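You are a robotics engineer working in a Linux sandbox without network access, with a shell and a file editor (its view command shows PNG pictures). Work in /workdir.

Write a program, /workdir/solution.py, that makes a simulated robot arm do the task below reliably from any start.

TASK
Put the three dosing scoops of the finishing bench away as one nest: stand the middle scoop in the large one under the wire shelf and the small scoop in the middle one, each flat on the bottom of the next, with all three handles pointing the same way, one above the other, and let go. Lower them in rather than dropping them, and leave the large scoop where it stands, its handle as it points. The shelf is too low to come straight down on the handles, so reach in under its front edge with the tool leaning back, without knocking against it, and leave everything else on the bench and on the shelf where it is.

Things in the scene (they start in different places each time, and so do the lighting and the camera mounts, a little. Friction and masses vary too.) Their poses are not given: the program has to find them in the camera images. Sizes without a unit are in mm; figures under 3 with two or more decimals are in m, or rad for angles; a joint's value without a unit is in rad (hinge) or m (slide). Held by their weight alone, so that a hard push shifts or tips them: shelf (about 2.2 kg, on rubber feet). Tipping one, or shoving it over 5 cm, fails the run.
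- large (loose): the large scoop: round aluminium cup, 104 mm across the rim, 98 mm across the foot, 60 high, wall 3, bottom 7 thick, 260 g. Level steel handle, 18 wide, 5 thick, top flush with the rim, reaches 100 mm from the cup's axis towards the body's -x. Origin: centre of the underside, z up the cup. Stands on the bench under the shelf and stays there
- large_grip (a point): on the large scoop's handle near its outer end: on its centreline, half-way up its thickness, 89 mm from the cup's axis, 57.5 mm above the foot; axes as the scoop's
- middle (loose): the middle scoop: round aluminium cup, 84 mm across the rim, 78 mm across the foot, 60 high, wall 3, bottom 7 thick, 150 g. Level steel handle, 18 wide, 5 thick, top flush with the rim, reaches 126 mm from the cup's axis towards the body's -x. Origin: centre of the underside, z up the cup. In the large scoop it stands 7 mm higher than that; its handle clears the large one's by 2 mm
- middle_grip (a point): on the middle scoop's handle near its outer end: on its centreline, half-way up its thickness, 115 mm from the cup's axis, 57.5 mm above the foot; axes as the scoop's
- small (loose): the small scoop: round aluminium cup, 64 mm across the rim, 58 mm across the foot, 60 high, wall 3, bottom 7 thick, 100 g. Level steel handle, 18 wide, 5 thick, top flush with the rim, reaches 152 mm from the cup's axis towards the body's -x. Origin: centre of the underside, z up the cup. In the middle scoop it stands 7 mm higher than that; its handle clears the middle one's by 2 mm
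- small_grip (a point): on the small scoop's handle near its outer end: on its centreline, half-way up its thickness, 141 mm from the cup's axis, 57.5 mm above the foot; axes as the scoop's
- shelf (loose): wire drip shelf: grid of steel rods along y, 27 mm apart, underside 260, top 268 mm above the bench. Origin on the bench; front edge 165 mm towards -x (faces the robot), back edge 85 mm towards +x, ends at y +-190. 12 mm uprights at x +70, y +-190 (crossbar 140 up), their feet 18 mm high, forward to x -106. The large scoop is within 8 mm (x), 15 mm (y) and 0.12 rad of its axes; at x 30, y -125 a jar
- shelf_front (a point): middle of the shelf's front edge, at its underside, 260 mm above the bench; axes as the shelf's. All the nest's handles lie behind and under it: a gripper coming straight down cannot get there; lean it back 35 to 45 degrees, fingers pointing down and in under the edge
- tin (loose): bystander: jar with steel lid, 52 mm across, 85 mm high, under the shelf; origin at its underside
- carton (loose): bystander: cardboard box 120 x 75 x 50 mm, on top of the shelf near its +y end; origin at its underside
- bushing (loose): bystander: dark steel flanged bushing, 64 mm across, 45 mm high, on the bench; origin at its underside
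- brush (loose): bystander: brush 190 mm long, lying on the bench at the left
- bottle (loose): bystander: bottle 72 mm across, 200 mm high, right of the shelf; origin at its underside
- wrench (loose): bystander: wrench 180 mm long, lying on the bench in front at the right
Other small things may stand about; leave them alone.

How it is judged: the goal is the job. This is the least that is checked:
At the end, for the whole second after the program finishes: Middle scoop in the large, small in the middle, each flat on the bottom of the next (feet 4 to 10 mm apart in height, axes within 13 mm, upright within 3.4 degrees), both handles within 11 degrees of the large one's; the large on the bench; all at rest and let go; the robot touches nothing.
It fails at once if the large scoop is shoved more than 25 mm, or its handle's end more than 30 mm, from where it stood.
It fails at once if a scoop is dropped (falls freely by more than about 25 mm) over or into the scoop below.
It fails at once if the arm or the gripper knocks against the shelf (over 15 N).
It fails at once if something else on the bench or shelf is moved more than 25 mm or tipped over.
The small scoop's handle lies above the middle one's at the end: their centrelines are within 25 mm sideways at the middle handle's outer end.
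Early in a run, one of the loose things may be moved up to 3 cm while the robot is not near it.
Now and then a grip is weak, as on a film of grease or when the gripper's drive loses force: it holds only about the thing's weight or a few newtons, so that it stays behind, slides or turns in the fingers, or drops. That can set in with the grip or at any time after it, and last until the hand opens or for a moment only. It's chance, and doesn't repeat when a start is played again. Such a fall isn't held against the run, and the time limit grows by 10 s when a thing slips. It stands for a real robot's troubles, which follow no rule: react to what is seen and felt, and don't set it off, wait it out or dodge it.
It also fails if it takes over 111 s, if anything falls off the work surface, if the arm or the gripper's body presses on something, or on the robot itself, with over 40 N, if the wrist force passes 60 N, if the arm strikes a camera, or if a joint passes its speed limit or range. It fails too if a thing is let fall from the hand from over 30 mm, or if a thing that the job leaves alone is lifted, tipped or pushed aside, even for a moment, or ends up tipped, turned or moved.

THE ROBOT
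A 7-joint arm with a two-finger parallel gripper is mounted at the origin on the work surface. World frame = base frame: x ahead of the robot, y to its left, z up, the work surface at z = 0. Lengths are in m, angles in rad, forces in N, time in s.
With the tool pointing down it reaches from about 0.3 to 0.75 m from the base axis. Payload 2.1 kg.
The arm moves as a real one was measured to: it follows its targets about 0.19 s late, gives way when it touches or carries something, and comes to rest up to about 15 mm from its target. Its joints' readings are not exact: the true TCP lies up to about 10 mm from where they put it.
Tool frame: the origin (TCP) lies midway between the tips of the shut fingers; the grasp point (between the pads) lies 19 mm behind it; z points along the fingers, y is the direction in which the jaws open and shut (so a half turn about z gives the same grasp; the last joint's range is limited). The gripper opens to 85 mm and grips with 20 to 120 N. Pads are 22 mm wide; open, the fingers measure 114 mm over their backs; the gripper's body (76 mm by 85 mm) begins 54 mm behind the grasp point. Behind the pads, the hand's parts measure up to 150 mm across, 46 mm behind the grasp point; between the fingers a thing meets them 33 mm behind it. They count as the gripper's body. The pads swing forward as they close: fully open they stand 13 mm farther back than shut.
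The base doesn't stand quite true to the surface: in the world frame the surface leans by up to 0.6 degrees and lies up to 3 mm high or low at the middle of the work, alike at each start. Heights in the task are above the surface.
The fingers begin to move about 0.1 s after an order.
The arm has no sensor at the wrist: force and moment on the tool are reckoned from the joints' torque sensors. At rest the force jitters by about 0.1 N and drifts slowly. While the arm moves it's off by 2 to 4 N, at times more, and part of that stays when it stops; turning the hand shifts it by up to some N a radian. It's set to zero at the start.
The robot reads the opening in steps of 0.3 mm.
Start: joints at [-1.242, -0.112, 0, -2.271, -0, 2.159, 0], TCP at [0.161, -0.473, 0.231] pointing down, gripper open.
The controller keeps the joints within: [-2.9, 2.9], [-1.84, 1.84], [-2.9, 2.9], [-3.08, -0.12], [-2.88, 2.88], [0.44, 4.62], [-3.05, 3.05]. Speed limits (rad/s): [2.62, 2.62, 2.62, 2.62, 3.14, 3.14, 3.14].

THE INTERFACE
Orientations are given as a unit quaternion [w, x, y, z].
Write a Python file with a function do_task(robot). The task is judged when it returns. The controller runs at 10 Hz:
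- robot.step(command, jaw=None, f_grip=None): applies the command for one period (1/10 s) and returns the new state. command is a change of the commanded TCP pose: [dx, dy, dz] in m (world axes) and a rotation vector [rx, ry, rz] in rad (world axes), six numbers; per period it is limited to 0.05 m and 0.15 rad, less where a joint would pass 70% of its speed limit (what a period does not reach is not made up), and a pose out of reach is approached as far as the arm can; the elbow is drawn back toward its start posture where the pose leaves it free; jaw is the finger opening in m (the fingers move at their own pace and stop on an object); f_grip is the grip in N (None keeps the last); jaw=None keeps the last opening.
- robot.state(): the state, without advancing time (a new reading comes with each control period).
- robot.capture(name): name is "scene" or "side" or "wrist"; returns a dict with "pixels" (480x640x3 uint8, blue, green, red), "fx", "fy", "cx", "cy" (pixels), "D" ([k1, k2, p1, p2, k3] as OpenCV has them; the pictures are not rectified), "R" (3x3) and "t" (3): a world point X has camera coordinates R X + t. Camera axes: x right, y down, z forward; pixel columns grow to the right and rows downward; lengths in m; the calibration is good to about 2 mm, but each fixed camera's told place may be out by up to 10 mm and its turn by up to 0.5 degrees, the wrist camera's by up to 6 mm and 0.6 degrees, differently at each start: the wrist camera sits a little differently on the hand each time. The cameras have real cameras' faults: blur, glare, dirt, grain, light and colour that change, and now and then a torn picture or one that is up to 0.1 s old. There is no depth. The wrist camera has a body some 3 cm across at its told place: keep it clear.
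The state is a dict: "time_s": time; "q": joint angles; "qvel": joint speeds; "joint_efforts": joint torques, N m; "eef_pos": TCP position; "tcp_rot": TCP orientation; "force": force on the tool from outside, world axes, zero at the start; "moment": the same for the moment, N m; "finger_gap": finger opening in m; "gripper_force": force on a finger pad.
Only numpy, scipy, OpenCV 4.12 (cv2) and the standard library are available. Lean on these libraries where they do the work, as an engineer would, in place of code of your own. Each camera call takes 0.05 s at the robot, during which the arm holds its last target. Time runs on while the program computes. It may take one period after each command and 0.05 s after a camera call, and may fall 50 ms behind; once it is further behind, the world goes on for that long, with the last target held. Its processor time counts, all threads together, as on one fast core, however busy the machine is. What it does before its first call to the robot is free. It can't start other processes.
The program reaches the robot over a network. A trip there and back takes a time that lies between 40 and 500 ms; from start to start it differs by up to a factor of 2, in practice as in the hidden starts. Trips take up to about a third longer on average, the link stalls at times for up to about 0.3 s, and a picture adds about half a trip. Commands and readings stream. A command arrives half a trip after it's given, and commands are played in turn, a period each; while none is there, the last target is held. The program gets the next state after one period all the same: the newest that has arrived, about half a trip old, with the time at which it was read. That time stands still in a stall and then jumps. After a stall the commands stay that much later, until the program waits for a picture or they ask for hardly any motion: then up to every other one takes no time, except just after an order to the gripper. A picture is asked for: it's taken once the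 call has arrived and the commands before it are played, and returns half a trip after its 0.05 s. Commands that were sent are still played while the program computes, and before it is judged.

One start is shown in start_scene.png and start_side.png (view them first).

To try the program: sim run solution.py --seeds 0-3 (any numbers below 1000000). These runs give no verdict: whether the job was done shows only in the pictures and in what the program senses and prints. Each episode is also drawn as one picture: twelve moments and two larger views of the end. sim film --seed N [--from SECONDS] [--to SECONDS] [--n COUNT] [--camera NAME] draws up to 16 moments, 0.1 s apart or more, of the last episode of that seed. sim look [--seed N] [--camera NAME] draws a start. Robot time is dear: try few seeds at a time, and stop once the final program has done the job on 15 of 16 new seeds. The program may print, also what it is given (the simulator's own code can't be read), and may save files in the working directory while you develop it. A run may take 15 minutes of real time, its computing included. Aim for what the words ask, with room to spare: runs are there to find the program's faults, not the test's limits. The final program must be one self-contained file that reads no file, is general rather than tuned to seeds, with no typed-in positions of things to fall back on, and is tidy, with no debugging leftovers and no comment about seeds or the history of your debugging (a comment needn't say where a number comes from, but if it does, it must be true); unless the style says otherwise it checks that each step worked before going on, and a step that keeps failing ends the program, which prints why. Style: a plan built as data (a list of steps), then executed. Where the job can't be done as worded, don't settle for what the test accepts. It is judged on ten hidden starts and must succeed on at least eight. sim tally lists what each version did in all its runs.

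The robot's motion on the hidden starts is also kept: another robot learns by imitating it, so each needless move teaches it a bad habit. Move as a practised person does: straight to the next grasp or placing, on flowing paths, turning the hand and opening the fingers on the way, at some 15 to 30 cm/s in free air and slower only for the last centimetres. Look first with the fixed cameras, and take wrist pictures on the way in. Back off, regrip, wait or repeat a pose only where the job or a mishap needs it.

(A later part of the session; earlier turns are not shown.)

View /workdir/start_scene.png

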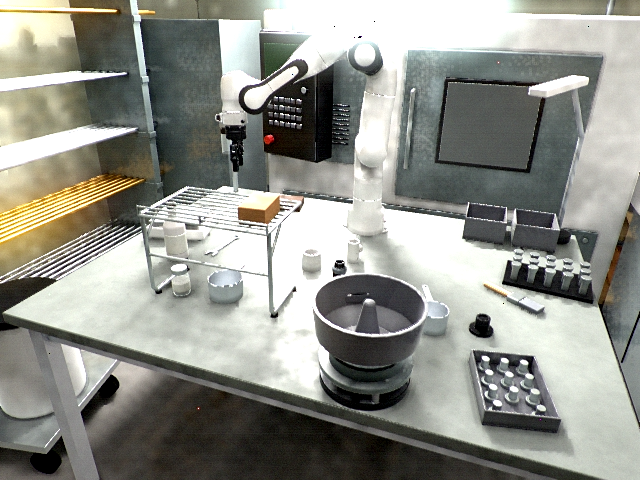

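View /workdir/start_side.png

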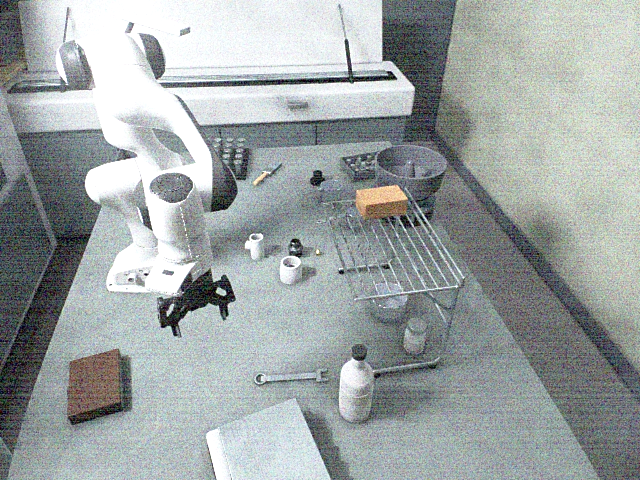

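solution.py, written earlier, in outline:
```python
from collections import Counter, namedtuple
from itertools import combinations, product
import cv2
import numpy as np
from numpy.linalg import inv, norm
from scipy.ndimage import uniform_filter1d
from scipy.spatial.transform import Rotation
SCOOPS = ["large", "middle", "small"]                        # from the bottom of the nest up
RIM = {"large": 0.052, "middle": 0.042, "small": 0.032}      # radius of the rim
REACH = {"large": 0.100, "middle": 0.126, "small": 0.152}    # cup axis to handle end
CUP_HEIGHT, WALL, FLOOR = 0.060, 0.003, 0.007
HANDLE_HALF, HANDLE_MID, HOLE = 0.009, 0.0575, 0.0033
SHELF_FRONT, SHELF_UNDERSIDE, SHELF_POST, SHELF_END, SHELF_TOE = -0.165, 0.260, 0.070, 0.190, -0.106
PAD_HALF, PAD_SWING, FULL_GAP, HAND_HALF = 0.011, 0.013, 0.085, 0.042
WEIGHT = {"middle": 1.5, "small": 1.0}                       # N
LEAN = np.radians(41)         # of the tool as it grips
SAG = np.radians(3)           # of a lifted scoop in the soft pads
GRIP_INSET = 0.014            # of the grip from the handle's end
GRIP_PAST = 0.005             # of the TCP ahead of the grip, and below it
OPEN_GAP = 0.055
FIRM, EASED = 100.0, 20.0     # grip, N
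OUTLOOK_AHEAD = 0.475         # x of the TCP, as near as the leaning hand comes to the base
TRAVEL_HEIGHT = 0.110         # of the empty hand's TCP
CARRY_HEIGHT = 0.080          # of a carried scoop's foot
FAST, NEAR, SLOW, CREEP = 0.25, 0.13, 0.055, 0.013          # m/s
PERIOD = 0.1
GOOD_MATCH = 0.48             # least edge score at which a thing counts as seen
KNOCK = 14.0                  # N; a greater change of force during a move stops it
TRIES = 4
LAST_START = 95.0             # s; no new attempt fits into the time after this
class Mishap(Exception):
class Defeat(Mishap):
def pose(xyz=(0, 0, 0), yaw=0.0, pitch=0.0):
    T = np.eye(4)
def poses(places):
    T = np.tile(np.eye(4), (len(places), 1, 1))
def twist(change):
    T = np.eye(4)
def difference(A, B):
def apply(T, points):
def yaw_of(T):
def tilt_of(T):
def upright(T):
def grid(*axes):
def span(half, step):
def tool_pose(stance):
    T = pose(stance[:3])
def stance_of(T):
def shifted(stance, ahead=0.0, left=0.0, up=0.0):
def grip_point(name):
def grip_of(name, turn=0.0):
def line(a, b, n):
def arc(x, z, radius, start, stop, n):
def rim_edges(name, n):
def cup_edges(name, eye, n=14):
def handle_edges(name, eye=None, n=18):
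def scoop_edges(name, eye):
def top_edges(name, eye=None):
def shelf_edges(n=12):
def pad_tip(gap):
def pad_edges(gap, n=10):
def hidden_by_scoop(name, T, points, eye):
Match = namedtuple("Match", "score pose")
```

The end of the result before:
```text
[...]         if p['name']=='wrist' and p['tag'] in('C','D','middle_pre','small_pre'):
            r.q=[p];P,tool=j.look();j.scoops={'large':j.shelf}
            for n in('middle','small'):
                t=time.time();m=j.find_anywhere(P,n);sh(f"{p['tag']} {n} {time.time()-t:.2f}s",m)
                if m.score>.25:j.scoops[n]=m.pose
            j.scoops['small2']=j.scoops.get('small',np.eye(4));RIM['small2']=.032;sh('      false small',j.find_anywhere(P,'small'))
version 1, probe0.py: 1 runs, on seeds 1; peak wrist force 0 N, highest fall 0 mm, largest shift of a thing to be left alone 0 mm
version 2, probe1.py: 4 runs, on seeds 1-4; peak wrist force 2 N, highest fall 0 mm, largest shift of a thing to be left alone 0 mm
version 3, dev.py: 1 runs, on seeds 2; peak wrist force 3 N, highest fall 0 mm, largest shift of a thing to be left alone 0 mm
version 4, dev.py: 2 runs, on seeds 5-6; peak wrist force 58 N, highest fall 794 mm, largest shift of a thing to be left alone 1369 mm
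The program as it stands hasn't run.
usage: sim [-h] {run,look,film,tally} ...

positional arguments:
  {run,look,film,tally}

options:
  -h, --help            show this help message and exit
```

```bash
cd /workdir && sed -n 678,710p solution.py; cat solution.py rec.py > dev.py; sim run dev.py --seeds 5-6
```

```text

    def turn_in_hand(self):
        """How much further the held scoop hangs nose down than a well held one."""
        return stance_of(self.hold)[4] - LEAN - SAG

    def load(self):
        """The share of the held scoop's weight that the hand bears."""
        return (self.arm.pitch_moment - self.empty_moment) / (0.3 * WEIGHT[self.held])

    def handle_in_fingers(self):
        return 0.008 < self.arm.state["finger_gap"] < 0.022

    # ---- ways

    def shelf_gap(self, stance):
        """Distance from the top of the leaning hand to the shelf's front edge."""
        x, _, z = apply(inv(self.shelf), stance[:3])
        lean = stance[4]
        return (SHELF_UNDERSIDE - z) * np.sin(lean) - (x - SHELF_FRONT) * np.cos(lean) - HAND_HALF

    def way_to(self, start, goal, speed=FAST):
        """Legs from start to goal that keep hand and scoop well clear where they pass the shelf's ends."""
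        legs = []
        (_, y0, _), (_, y1, _) = apply(inv(self.shelf), [start[:3], goal[:3]])
        for share in sorted((end - y0) / (y1 - y0 + 1e-9) for end in (-SHELF_END - 0.02, SHELF_END + 0.02)):
            if 0 < share < 1:
                door = start + share * (goal - start)
                to_post = SHELF_POST - apply(inv(self.shelf), door[:3])[0]
                if self.held:
                    to_post -= REACH[self.held] - GRIP_INSET - GRIP_PAST + RIM[self.held]
                legs.append((shifted(door, min(0, (self.shelf_gap(door) - 0.04) * 1.4, to_post - 0.05)), speed))
        return legs + [(goal, speed)]

seed 5: ran (42.05 s, 1.49 s of it while the program computed)
  peaks (forces smoothed over 0.04 s; joint_speed as a share of its limit): {'wrist_N': 3.71, 'joint_speed': 0.4}
  printed:
        1.2 survey_middle  shelf 0.00 659.1 -243.6 0.0 | -2.7 0.0 0.0
        6.0 approach_middle  0.00 643.6 157.5 4.8 | 6.2 -1.1 1.3
    10.0 s, carry: the middle scoop slipped in the fingers
        14.5 approach_middle  0.00 625.8 9.9 2.2 | 0.8 -0.9 2.5
        18.6 carry_middle h0.67,h0.67 held-lower 0.00 -34.3 93.6 86.1 | 4.1 -1.4 -0.9
               hold 0.00 -105.5 -0.2 54.8 | 0.9 -42.7 -0.4
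               large 0.00 640.9 -246.3 -1.6 | -7.7 -0.5 0.7
            gap 35.5 lean 44.6
        20.3 line_up_middle h0.72,h0.72 held-lower 0.00 -4.5 3.6 78.7 | -0.1 0.5 -0.5
               hold 0.00 -105.8 -0.1 54.8 | 0.9 -42.8 -0.5
               large 0.00 640.6 -249.4 -3.4 | -7.7 -0.4 0.3
            gap 19.2 lean 42.7
        25.5 release_middle s0.61 large 0.00 635.9 -248.4 1.9 | -7.7 -0.5 0.5
               middle 0.00 -0.6 0.6 7.0 | -0.0 0.0 -0.0
        28.7 approach_small  0.00 612.1 329.0 8.7 | 6.1 -1.4 0.9
        33.9 carry_small h0.58,h0.46,s0.60 held-lower 0.00 -54.5 94.9 85.9 | -0.0 -2.3 -0.8
               hold 0.00 -124.3 -0.3 55.2 | -0.9 -41.0 0.6
               large 0.00 637.4 -245.3 1.0 | -7.7 -0.5 0.5
            gap 60.0 lean 43.8
        35.8 line_up_small h0.61,h0.50,s0.66 held-lower 0.00 -5.7 8.9 78.4 | 0.1 0.6 -0.3
               hold 0.00 -124.4 -0.2 55.2 | -0.7 -41.0 0.6
               large 0.00 637.5 -249.0 -2.3 | -7.7 -0.5 0.6
            gap 25.6 lean 40.9
        39.8 release_small s0.66,s0.67 large 0.00 637.1 -248.3 0.5 | -7.7 -0.5 0.6
               middle 0.00 4.1 -1.6 7.0 | -1.6 -0.0 0.0
               small 0.00 0.9 2.4 7.0 | 1.7 0.0 -0.0
    The three scoops are nested.
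    record 3
seed 6: ran (46.17 s, 1.52 s of it while the program computed)
  peaks (forces smoothed over 0.04 s; joint_speed as a share of its limit): {'wrist_N': 5.13, 'joint_speed': 0.4}
  printed:
        0.9 survey_middle  shelf 0.00 655.2 -259.6 0.0 | -2.0 0.0 0.0
        5.8 approach_middle  0.00 594.1 153.0 3.4 | 13.5 -0.6 0.2
    9.3 s, carry: the middle scoop slipped in the fingers
        13.6 approach_middle  0.00 604.8 20.3 1.8 | 7.7 0.3 0.4
        18.0 carry_middle h0.60,h0.60 held-lower 0.00 -41.2 92.5 87.4 | 0.3 -2.1 -2.4
               hold 0.00 -104.9 -0.2 55.4 | 0.1 -41.8 0.6
               large 0.00 650.1 -260.3 -2.3 | -3.3 -0.6 1.4
            gap 35.5 lean 44.6
        19.8 line_up_middle h0.63,h0.42 held-lower 0.00 -0.8 3.1 79.8 | -0.1 -0.7 -1.0
               hold 0.00 -104.2 -0.2 55.2 | 0.1 -41.5 0.6
               large 0.00 645.5 -261.8 -3.1 | -3.2 -0.7 0.5
            gap 11.3 lean 42.8
        24.1 release_middle s0.66 large 0.00 644.2 -261.6 0.4 | -3.2 -0.8 0.5
               middle 0.00 -0.0 -0.6 7.0 | -1.2 0.0 0.0
        27.3 approach_small  0.00 612.3 325.6 7.8 | 15.1 -1.4 0.2
    30.5 s, carry: the small scoop slipped in the fingers
        32.9 approach_small  0.00 605.3 322.0 6.7 | 15.7 -0.4 -0.9
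        38.2 carry_small h0.52,h0.52,s0.59 held-lower 0.00 -47.8 91.1 73.2 | -0.8 2.4 -0.4
               hold 0.00 -136.6 0.1 58.9 | -0.1 -45.7 0.0
               large 0.00 646.5 -259.0 -0.1 | -3.2 -0.8 0.4
            gap 56.2 lean 44.1
        40.0 line_up_small h0.54,h0.40,s0.60 held-lower 0.00 0.1 5.2 79.7 | 0.5 0.6 -0.4
               hold 0.00 -136.7 -0.1 58.9 | -0.1 -45.7 -0.0
               large 0.00 643.5 -260.0 -1.2 | -3.2 -0.8 0.5
            gap 28.8 lean 45.9
        43.9 release_small s0.58,s0.68 large 0.00 645.7 -259.7 0.2 | -3.2 -0.9 0.5
               middle 0.00 4.0 -0.5 7.0 | -0.6 -0.0 0.0
               small 0.00 -6.7 2.5 7.0 | 0.7 0.0 0.0
    The three scoops are nested.
    record 4
seed 5 drawn, picture: /workdir/pics/film_10_5.png
seed 6 drawn, picture: /workdir/pics/film_10_6.png
2 run
```

```bash
cd /workdir && cat ld.py; cat > ld2.py <<'E'
import pickle,sys,numpy as np
from solution import *
d=pickle.load(open(f'data/r_{sys.argv[1]}.pkl','rb'));a,b=float(sys.argv[2]),float(sys.argv[3])
f=lambda v,p=1:' '.join(f'{x:6.{p}f}' for x in v)
for l in d['log']:
    s=l['s']
    if a<=s['time_s']<=b:
        R=Rotation.from_quat(s['tcp_rot'],scalar_first=True).as_matrix();g,tr=l['note']
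        print(f"{s['time_s']:5.2f} {l['tag'][:8]:8}",f(g[:3]*1e3,0),'|',f(s['eef_pos']*1e3,0),'| tr',f(tr[:3]*1e3,0),'| F',f(s['force']),'| M',f(-R.T@s['moment'],2),f"{s['finger_gap']*1e3:.1f} {s['gripper_force']:.0f}",'q',f(s['q'][[0,2,3]],2))
E
python3 ld2.py 3 5.8 10.3; python3 ld2.py 4 5.8 9.6; python3 ld2.py 4 27.3 31
```

View /workdir/pics/film_10_6.png

```text
import pickle,sys
from kin import *
np.set_printoptions(precision=3,suppress=True,linewidth=200)
d=pickle.load(open(f'data/r_{sys.argv[1]}.pkl','rb'));S=[l['s'] for l in d['log']]
R=np.array([qR(s['tcp_rot']) for s in S]);F=np.array([R[i].T@s['force'] for i,s in enumerate(S)]);M=np.array([R[i].T@s['moment'] for i,s in enumerate(S)])
dF,dM=np.diff(F,2,axis=0),np.diff(M,2,axis=0);w=np.linalg.lstsq(dF,dM,rcond=None)[0];print(w.T,dM.std(0)/2.45,(dM-dF@w).std(0)/2.45)
C=M-F@w
for i in range(0,len(S),2): print(f"{S[i]['time_s']:.1f} z {S[i]['eef_pos'][2]*1e3:.0f} g {S[i]['finger_gap']*1e3:.0f} lean {np.degrees(np.arccos(-R[i][2,2])):.1f}",C[i],S[i]['joint_efforts'][4:],S[i]['q'][4:])
 6.39 grasp_mi    477    139    109 |    475    137    110 | tr      0     -3     -0 | F   -3.4   -3.8   -2.5 | M   0.77   2.43   1.11 54.9 0 q   0.04   0.35  -2.90
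 6.49 grasp_mi    481    140    106 |    475    137    110 | tr      0     -3     -0 | F   -3.3   -3.7   -2.5 | M   0.75   2.41   1.09 54.9 0 q   0.04   0.35  -2.90
 6.59 grasp_mi    488    140    102 |    475    137    110 | tr      0     -3     -0 | F   -3.3   -3.7   -2.5 | M   0.76   2.42   1.10 54.9 0 q   0.04   0.35  -2.90
 6.69 grasp_mi    496    141     97 |    476    137    109 | tr      0     -3     -0 | F   -4.5   -4.5   -1.3 | M   0.79   2.43   1.08 54.9 0 q   0.05   0.35  -2.89
 6.79 grasp_mi    506    142     90 |    482    138    104 | tr      0     -3     -0 | F   -3.9   -4.0   -2.4 | M   0.83   2.44   1.13 54.9 0 q   0.06   0.34  -2.87
 6.89 grasp_mi    515    144     84 |    491    140     98 | tr      0     -3     -0 | F   -5.0   -3.3   -1.8 | M   0.39   2.74   1.12 54.9 0 q   0.08   0.33  -2.83
 6.98 grasp_mi    522    144     78 |    501    142     91 | tr      0     -3     -0 | F   -4.8   -3.7   -2.7 | M   0.63   2.84   1.28 54.9 0 q   0.11   0.30  -2.79
 7.09 grasp_mi    528    145     73 |    512    143     83 | tr      0     -3     -0 | F   -3.7   -4.1   -1.9 | M   0.83   2.47   1.17 54.9 0 q   0.15   0.27  -2.75
 7.19 grasp_mi    532    145     68 |    520    143     76 | tr      0     -3     -0 | F   -3.7   -3.0   -2.0 | M   0.53   2.45   1.04 54.9 0 q   0.18   0.24  -2.71
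 7.29 grasp_mi    534    146     63 |    526    143     71 | tr      0     -3     -0 | F   -4.3   -3.1   -3.1 | M   0.66   2.73   1.24 54.9 0 q   0.21   0.22  -2.69
 7.38 grasp_mi    536    146     60 |    530    144     67 | tr      0     -2     -0 | F   -2.9   -3.6   -2.5 | M   0.89   2.25   1.06 54.9 0 q   0.23   0.20  -2.68
 7.47 grasp_mi    537    146     58 |    532    143     64 | tr      1     -2     -0 | F   -4.0   -2.2   -1.8 | M   0.24   2.43   0.91 54.9 0 q   0.23   0.19  -2.67
 7.58 grasp_mi    537    146     58 |    534    142     60 | tr      1     -2      0 | F   -3.5   -2.9   -2.3 | M   0.61   2.32   0.98 54.9 0 q   0.24   0.18  -2.66
 7.69 grasp_mi    537    146     57 |    535    142     57 | tr      1     -2      0 | F   -4.3   -3.7   -2.0 | M   0.70   2.54   1.15 54.9 0 q   0.25   0.16  -2.65
 7.78 grasp_mi    537    146     57 |    536    142     56 | tr      1     -2      0 | F   -4.3   -3.1   -2.3 | M   0.47   2.62   1.09 54.9 0 q   0.26   0.15  -2.65
 7.88 grasp_mi    537    146     57 |    536    143     56 | tr      1     -2      0 | F   -4.4   -3.2   -2.6 | M   0.62   2.67   1.17 54.9 0 q   0.28   0.13  -2.65
 7.98 grasp_mi    537    146     57 |    537    143     56 | tr      1     -2      0 | F   -4.3   -3.0   -2.6 | M   0.56   2.58   1.11 54.9 0 q   0.29   0.12  -2.65
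 8.08 grasp_mi    537    146     57 |    537    144     57 | tr      1     -2      0 | F   -4.0   -2.8   -2.2 | M   0.47   2.47   1.02 51.3 0 q   0.30   0.11  -2.65
 8.10 grasp_mi    537    146     57 |    537    144     57 | tr      1     -2      0 | F   -4.1   -2.5   -2.3 | M   0.39   2.55   1.02 49.1 0 q   0.30   0.11  -2.65
 8.29 grasp_mi    537    146     57 |    538    144     57 | tr      1     -2      0 | F   -4.3   -2.9   -2.7 | M   0.53   2.63   1.11 20.4 0 q   0.32   0.08  -2.65
 8.39 grasp_mi    537    146     57 |    538    144     57 | tr      1     -2      0 | F   -4.0   -3.1   -1.5 | M   0.68   2.32   1.04 13.8 98 q   0.33   0.07  -2.65
 8.49 carry_mi    537    146     61 |    539    144     58 | tr      1     -2      0 | F   -3.6   -2.5   -3.1 | M   0.54   2.49   0.96 13.8 98 q   0.34   0.06  -2.65
 8.59 carry_mi    537    146     68 |    539    144     58 | tr      1     -2      0 | F   -3.4   -2.6   -3.0 | M   0.55   2.40   0.95 13.8 98 q   0.35   0.05  -2.65
 8.67 carry_mi    537    146     79 |    539    144     58 | tr      1     -1      0 | F   -3.4   -2.7   -2.8 | M   0.55   2.43   0.94 13.8 98 q   0.36   0.05  -2.65
 8.77 carry_mi    537    146     93 |    539    144     58 | tr      0     -1      0 | F   -3.9   -2.8   -3.8 | M   0.53   2.64   1.03 13.8 98 q   0.37   0.04  -2.65
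 8.88 carry_mi    537    143    109 |    540    143     65 | tr      0     -1      0 | F   -3.4   -3.1   -6.7 | M   0.82   3.15   1.13 13.8 98 q   0.39   0.02  -2.66
 8.98 carry_mi    536    136    121 |    541    143     80 | tr     -0     -1      0 | F   -3.1   -3.3   -5.4 | M   0.80   2.90   1.09 13.8 98 q   0.41  -0.01  -2.67
 9.08 carry_mi    534    124    130 |    541    143     99 | tr     -0     -1      0 | F   -2.3   -2.4   -4.7 | M   0.74   2.58   0.94 13.8 98 q   0.44  -0.03  -2.69
 9.17 carry_mi    531    106    135 |    541    142    115 | tr     -0     -1      0 | F   -3.2   -2.7   -3.9 | M   0.78   2.87   1.17 13.8 98 q   0.46  -0.04  -2.70
 9.27 carry_mi    528     84    136 |    539    137    128 | tr     -0     -1      0 | F   -2.9   -1.2   -2.9 | M   0.30   2.63   0.89 13.8 98 q   0.46  -0.05  -2.73
 9.28 carry_mi    524     60    136 |    539    136    130 | tr     -0     -1      0 | F   -3.6   -1.9   -3.4 | M   0.44   2.87   1.05 13.8 98 q   0.46  -0.05  -2.73
 9.48 carry_mi    521     35    136 |    532    104    136 | tr     -0     -1      0 | F   -3.7   -1.3   -3.6 | M   0.32   2.86   0.98 13.8 98 q   0.41  -0.09  -2.79
 9.59 carry_mi    517     10    135 |    529     73    134 | tr     -0     -1      0 | F   -3.4   -3.6   -3.2 | M   0.39   2.73   0.78 13.8 98 q   0.35  -0.12  -2.82
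 9.68 carry_mi    515    -15    135 |    526     54    132 | tr     -0     -1      0 | F   -2.9   -2.7   -4.1 | M   0.54   2.66   0.80 13.8 98 q   0.31  -0.14  -2.83
 9.79 carry_mi    513    -29    135 |    522     37    131 | tr     -0     -1      0 | F   -2.4   -0.3   -4.7 | M   0.19   2.55   0.70 13.8 98 q   0.26  -0.16  -2.85
 9.89 carry_mi    512    -37    134 |    519     17    132 | tr     -0     -1      0 | F   -4.5   -0.7   -4.5 | M   0.09   3.15   1.00 13.8 98 q   0.21  -0.19  -2.87
 9.98 carry_mi    512    -37    134 |    516     -5    132 | tr     -0     -1      0 | F   -3.3   -1.9   -4.8 | M   0.54   2.84   0.96 13.8 98 q   0.16  -0.22  -2.87
10.09 carry_mi    513    -35    134 |    513    -33    132 | tr     -0     -1      0 | F   -2.4   -1.8   -4.5 | M   0.51   2.60   0.82 13.8 98 q   0.10  -0.26  -2.87
10.19 carry_mi    513    -31    134 |    509    -54    132 | tr     -0     -1      0 | F   -3.9   -5.2   -3.8 | M   0.78   2.71   0.76 13.8 98 q   0.05  -0.28  -2.87
10.25 carry_mi    514    -25    134 |    509    -58    132 | tr     -0     -1      0 | F   -3.8   -4.5   -5.1 | M   0.90   2.94   0.94 13.8 98 q   0.04  -0.28  -2.87
 6.12 grasp_mi    475    121    108 |    475    121    110 | tr      0     -3     -0 | F   -3.0   -2.3   -1.6 | M   0.33   1.51  -0.33 54.9 0 q  -0.01   0.36  -2.91
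 6.22 grasp_mi    476    122    105 |    475    121    110 | tr      0     -3     -0 | F   -2.8   -2.2   -1.7 | M   0.32   1.50  -0.32 54.9 0 q  -0.01   0.36  -2.91
 6.33 grasp_mi    477    123     98 |    475    121    110 | tr      0     -3     -0 | F   -2.8   -2.2   -1.6 | M   0.32   1.49  -0.31 54.9 0 q  -0.01   0.36  -2.91
 6.43 grasp_mi    478    124     90 |    475    120    108 | tr      0     -3     -0 | F   -4.1   -2.5    0.0 | M   0.52   1.64  -0.34 54.9 0 q  -0.01   0.36  -2.91
 6.54 grasp_mi    480    125     81 |    475    121    102 | tr      0     -3     -0 | F   -4.2   -1.4   -0.2 | M   0.35   1.63  -0.45 54.9 0 q  -0.01   0.35  -2.91
 6.61 grasp_mi    483    126     73 |    477    122     95 | tr      0     -3     -0 | F   -3.1   -1.3   -0.1 | M   0.32   1.49  -0.33 54.9 0 q  -0.01   0.34  -2.90
 6.73 grasp_mi    485    127     66 |    480    122     81 | tr      0     -3     -0 | F   -3.1   -0.5   -0.1 | M   0.24   1.49  -0.38 54.9 0 q  -0.01   0.32  -2.87
 6.83 grasp_mi    487    127     62 |    483    122     73 | tr      0     -3     -0 | F   -3.6   -1.6   -1.6 | M   0.29   1.65  -0.49 54.9 0 q  -0.01   0.30  -2.86
 6.88 grasp_mi    489    128     59 |    484    123     68 | tr      0     -3     -0 | F   -3.4   -1.2   -0.1 | M   0.39   1.60  -0.38 54.9 0 q  -0.01   0.30  -2.85
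 7.02 grasp_mi    489    128     57 |    486    123     61 | tr      0     -3     -0 | F   -4.6   -1.2   -0.0 | M   0.42   1.77  -0.51 54.9 0 q  -0.00   0.29  -2.83
 7.12 grasp_mi    490    128     56 |    488    125     59 | tr      0     -3     -0 | F   -4.4   -1.9   -0.3 | M   0.48   1.77  -0.46 54.9 0 q   0.01   0.28  -2.82
 7.18 grasp_mi    490    128     56 |    488    125     58 | tr      0     -2     -0 | F   -3.7   -2.2   -0.1 | M   0.54   1.68  -0.32 54.9 0 q   0.02   0.27  -2.82
 7.33 grasp_mi    490    128     56 |    489    125     56 | tr      0     -2     -0 | F   -3.7   -0.8    0.1 | M   0.32   1.62  -0.43 54.9 0 q   0.03   0.26  -2.82
 7.44 grasp_mi    490    128     56 |    489    124     55 | tr      0     -2     -0 | F   -3.5   -1.5   -0.4 | M   0.32   1.58  -0.38 54.9 0 q   0.04   0.25  -2.82
 7.53 grasp_mi    490    128     56 |    489    125     55 | tr      0     -2     -0 | F   -3.2   -1.7   -0.2 | M   0.38   1.54  -0.34 54.9 0 q   0.05   0.24  -2.82
 7.62 grasp_mi    490    128     56 |    489    125     54 | tr      0     -2     -0 | F   -3.0   -1.6   -0.2 | M   0.38   1.51  -0.28 49.1 0 q   0.05   0.24  -2.82
 7.73 grasp_mi    490    128     56 |    489    125     54 | tr      0     -2     -0 | F   -2.9   -1.1   -0.1 | M   0.28   1.47  -0.33 33.1 0 q   0.06   0.23  -2.82
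 7.83 grasp_mi    490    128     56 |    489    125     54 | tr      0     -2     -0 | F   -3.5   -1.0    0.2 | M   0.13   1.49  -0.33 17.9 3 q   0.07   0.22  -2.82
 7.94 grasp_mi    490    128     56 |    489    125     54 | tr      0     -2     -0 | F   -3.7   -1.2    1.8 | M   0.34   1.29  -0.35 14.4 98 q   0.07   0.22  -2.82
 8.02 carry_mi    490    128     60 |    489    125     54 | tr      0     -2     -0 | F   -3.8   -1.3    1.7 | M   0.34   1.29  -0.35 14.4 98 q   0.08   0.21  -2.82
 8.13 carry_mi    490    128     67 |    489    125     54 | tr      0     -2      0 | F   -4.2   -1.5    1.8 | M   0.38   1.34  -0.39 14.4 98 q   0.08   0.20  -2.82
 8.22 carry_mi    490    128     78 |    489    125     54 | tr      1     -2      0 | F   -4.2   -1.5    1.9 | M   0.40   1.33  -0.37 14.4 98 q   0.09   0.20  -2.82
 8.33 carry_mi    490    128     92 |    489    125     55 | tr      1     -1      1 | F   -4.2   -0.9   -1.9 | M   0.31   1.85  -0.51 14.4 98 q   0.10   0.19  -2.82
 8.43 carry_mi    490    125    107 |    491    126     63 | tr      1     -1      1 | F   -3.5   -0.8   -4.3 | M   0.10   2.08  -0.57 14.4 98 q   0.10   0.19  -2.82
 8.54 carry_mi    491    118    120 |    493    126     80 | tr      1     -1      1 | F   -3.0   -1.1   -4.1 | M   0.07   2.01  -0.54 14.4 98 q   0.10   0.19  -2.84
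 8.63 carry_mi    491    106    129 |    494    127     98 | tr      1     -1      1 | F   -3.1   -0.1   -4.4 | M  -0.17   1.96  -0.69 14.4 98 q   0.10   0.19  -2.86
 8.70 carry_mi    492     88    133 |    494    126    111 | tr      1     -1      1 | F   -2.8   -0.4   -2.2 | M   0.05   1.86  -0.46 14.4 98 q   0.10   0.18  -2.87
 8.83 carry_mi    494     66    135 |    494    118    129 | tr      1     -1      1 | F   -3.7    0.3   -2.0 | M  -0.01   1.97  -0.57 14.4 98 q   0.09   0.16  -2.90
 8.94 carry_mi    495     42    135 |    494    103    134 | tr      1     -1      1 | F   -2.8    1.5   -2.6 | M  -0.27   1.82  -0.57 14.4 98 q   0.06   0.14  -2.91
 9.02 carry_mi    497     17    135 |    495     89    134 | tr      0     -1      1 | F   -2.8    0.3   -2.5 | M  -0.01   1.87  -0.44 14.4 98 q   0.04   0.11  -2.92
 9.14 carry_mi    498      3    134 |    497     58    133 | tr      0     -1      1 | F   -3.6    0.0   -1.8 | M   0.19   2.05  -0.48 14.4 98 q  -0.01   0.06  -2.92
 9.23 carry_mi    498     -5    134 |    498     33    132 | tr      0     -1      1 | F   -3.0   -0.9   -1.4 | M   0.35   1.97  -0.33 14.4 98 q  -0.06   0.02  -2.92
 9.34 carry_mi    498     -5    134 |    498      4    133 | tr      0     -1      1 | F   -3.0   -1.0   -3.2 | M   0.19   1.99  -0.42 14.4 98 q  -0.11  -0.02  -2.92
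 9.39 carry_mi    498     -4    134 |    499     -8    134 | tr      0     -1      1 | F   -2.5   -1.8   -3.3 | M   0.21   1.93  -0.43 14.4 98 q  -0.13  -0.03  -2.91
 9.54 carry_mi    499     -2    133 |    501    -25    136 | tr      0     -1      1 | F   -2.8   -1.0   -1.8 | M   0.24   1.88  -0.33 14.4 98 q  -0.16  -0.05  -2.91
27.50 grasp_sm    449    276    113 |    450    272    113 | tr     -0     -1      2 | F   -3.0   -0.7   -1.0 | M   0.10   1.48  -0.46 54.9 0 q   0.32   0.54  -2.69
27.57 grasp_sm    451    277    110 |    450    272    114 | tr     -0     -1      2 | F   -3.4   -0.4   -0.7 | M   0.10   1.53  -0.51 54.9 0 q   0.32   0.54  -2.69
27.70 grasp_sm    455    279    106 |    450    272    114 | tr     -1     -0      2 | F   -3.7   -0.8   -0.7 | M   0.14   1.56  -0.53 54.9 0 q   0.32   0.54  -2.69
27.78 grasp_sm    460    281     99 |    450    272    113 | tr     -1      0      2 | F   -4.8   -1.6    0.1 | M   0.27   1.70  -0.59 54.9 0 q   0.33   0.53  -2.69
27.87 grasp_sm    466    284     91 |    452    274    109 | tr     -1      0      2 | F   -4.0   -2.5   -1.1 | M   0.32   1.64  -0.48 54.9 0 q   0.36   0.50  -2.68
27.99 grasp_sm    471    287     83 |    457    280     99 | tr     -1      1      2 | F   -3.7   -1.5   -0.2 | M   0.33   1.57  -0.38 54.9 0 q   0.40   0.45  -2.65
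28.09 grasp_sm    476    288     76 |    464    283     90 | tr     -1      1      2 | F   -4.2   -2.1   -0.2 | M   0.52   1.76  -0.44 54.9 0 q   0.42   0.41  -2.63
28.20 grasp_sm    479    289     71 |    470    286     81 | tr     -1      1      2 | F   -3.8   -0.7   -1.1 | M   0.23   1.65  -0.57 54.9 0 q   0.45   0.37  -2.60
28.30 grasp_sm    481    290     66 |    475    287     75 | tr     -1      1      2 | F   -3.4   -0.5   -0.2 | M   0.27   1.58  -0.46 54.9 0 q   0.48   0.34  -2.59
28.36 grasp_sm    482    291     63 |    476    288     72 | tr     -1      1      2 | F   -3.3   -1.3   -0.9 | M   0.29   1.58  -0.44 54.9 0 q   0.49   0.32  -2.58
28.46 grasp_sm    483    291     61 |    479    288     68 | tr     -1      1      2 | F   -3.9   -1.2   -1.2 | M   0.25   1.66  -0.54 54.9 0 q   0.52   0.29  -2.58
28.59 grasp_sm    484    291     61 |    481    289     65 | tr     -1      1      2 | F   -3.8   -2.1   -0.6 | M   0.46   1.68  -0.40 54.9 0 q   0.55   0.25  -2.57
28.70 grasp_sm    484    291     60 |    483    289     64 | tr     -1      1      2 | F   -4.6   -2.0   -2.0 | M   0.32   1.83  -0.66 54.9 0 q   0.57   0.22  -2.57
28.80 grasp_sm    484    291     60 |    484    290     64 | tr     -1      1      2 | F   -3.9   -2.3   -1.3 | M   0.42   1.72  -0.46 54.9 0 q   0.59   0.20  -2.57
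28.89 grasp_sm    484    291     60 |    485    290     64 | tr     -1      1      2 | F   -4.7   -2.6   -1.0 | M   0.53   1.88  -0.54 54.9 0 q   0.61   0.18  -2.57
28.98 grasp_sm    484    291     60 |    485    290     64 | tr     -1      1      2 | F   -4.6   -2.2   -1.4 | M   0.41   1.83  -0.59 54.9 0 q   0.62   0.16  -2.57
29.10 grasp_sm    484    291     60 |    484    290     63 | tr     -1      1      2 | F   -4.1   -2.3   -1.5 | M   0.41   1.77  -0.53 48.0 0 q   0.65   0.14  -2.58
29.18 grasp_sm    484    291     60 |    484    290     63 | tr     -1      1      2 | F   -4.1   -2.6   -1.4 | M   0.45   1.77  -0.47 35.6 0 q   0.66   0.12  -2.58
29.29 grasp_sm    484    291     60 |    484    290     62 | tr     -1      1      2 | F   -4.2   -2.3   -1.2 | M   0.42   1.77  -0.50 19.3 0 q   0.68   0.10  -2.58
29.39 grasp_sm    484    291     60 |    484    290     62 | tr     -1      1      2 | F   -4.2   -1.7   -0.6 | M   0.37   1.70  -0.51 13.2 98 q   0.70   0.08  -2.58
29.49 carry_sm    484    291     62 |    484    290     62 | tr     -1      1      2 | F   -4.4   -2.0   -0.8 | M   0.40   1.73  -0.51 13.2 98 q   0.71   0.07  -2.58
29.57 carry_sm    484    291     67 |    484    290     62 | tr     -1      1      2 | F   -3.6   -1.5   -1.1 | M   0.26   1.60  -0.50 16.6 30 q   0.73   0.05  -2.58
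29.70 carry_sm    484    291     76 |    484    290     62 | tr     -1      1      2 | F   -3.6   -2.0   -1.0 | M   0.31   1.59  -0.41 17.9 4 q   0.74   0.03  -2.59
29.79 carry_sm    484    291     89 |    485    290     62 | tr     -1      1      2 | F   -3.9   -1.1   -1.2 | M   0.27   1.70  -0.48 17.9 4 q   0.76   0.02  -2.59
29.90 carry_sm    484    290    104 |    486    290     69 | tr     -1      1      2 | F   -4.3   -0.6   -3.5 | M   0.03   1.81  -0.72 17.9 4 q   0.78  -0.01  -2.59
30.00 carry_sm    484    285    119 |    488    290     82 | tr     -1      1      2 | F   -2.3   -0.8   -3.2 | M  -0.05   1.50  -0.52 17.9 3 q   0.82  -0.04  -2.60
30.09 carry_sm    484    276    129 |    489    290     98 | tr     -1      1      2 | F   -3.2   -1.0   -1.6 | M   0.18   1.62  -0.51 9.9 0 q   0.86  -0.07  -2.61
30.19 carry_sm    483    261    136 |    489    290    117 | tr     -1      1      2 | F   -3.2   -0.3   -2.5 | M  -0.06   1.57  -0.66 0.0 0 q   0.90  -0.10  -2.62
30.30 carry_sm    483    252    141 |    487    286    134 | tr     -1      1      2 | F   -3.4   -1.0   -2.0 | M   0.05   1.62  -0.59 0.0 0 q   0.93  -0.12  -2.64
30.39 carry_sm    483    247    143 |    486    277    142 | tr     -1      1      2 | F   -3.0    1.0   -0.1 | M  -0.08   1.41  -0.51 0.0 0 q   0.93  -0.14  -2.66
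30.50 carry_sm    483    247    143 |    484    259    145 | tr     -1      1      2 | F   -3.7    0.0   -0.5 | M   0.13   1.60  -0.44 0.0 0 q   0.92  -0.15  -2.70
30.60 carry_sm    484    259    145 |    484    238    144 | tr     -1      1      2 | F   -2.8   -2.5   -2.5 | M   0.08   1.53  -0.62 0.0 0 q   0.89  -0.17  -2.74
30.70 carry_sm    484    259    145 |    484    231    143 | tr     -1      1      2 | F   -2.9   -1.3   -1.1 | M   0.20   1.57  -0.52 0.0 0 q   0.88  -0.17  -2.75
30.77 carry_sm    484    259    145 |    483    234    143 | tr     -1      1      2 | F   -2.7   -2.0   -1.9 | M   0.25   1.57  -0.39 0.0 0 q   0.89  -0.17  -2.75
30.84 carry_sm    482    258    145 |    481    238    143 | tr     -1      1      2 | F   -3.0   -1.6   -1.8 | M   0.25   1.61  -0.38 0.0 0 q   0.89  -0.17  -2.75
31.00 carry_sm    477    257    145 |    480    250    146 | tr     -1      2      2 | F   -3.4   -1.0   -1.3 | M   0.19   1.62  -0.47 18.2 0 q   0.91  -0.17  -2.74
```

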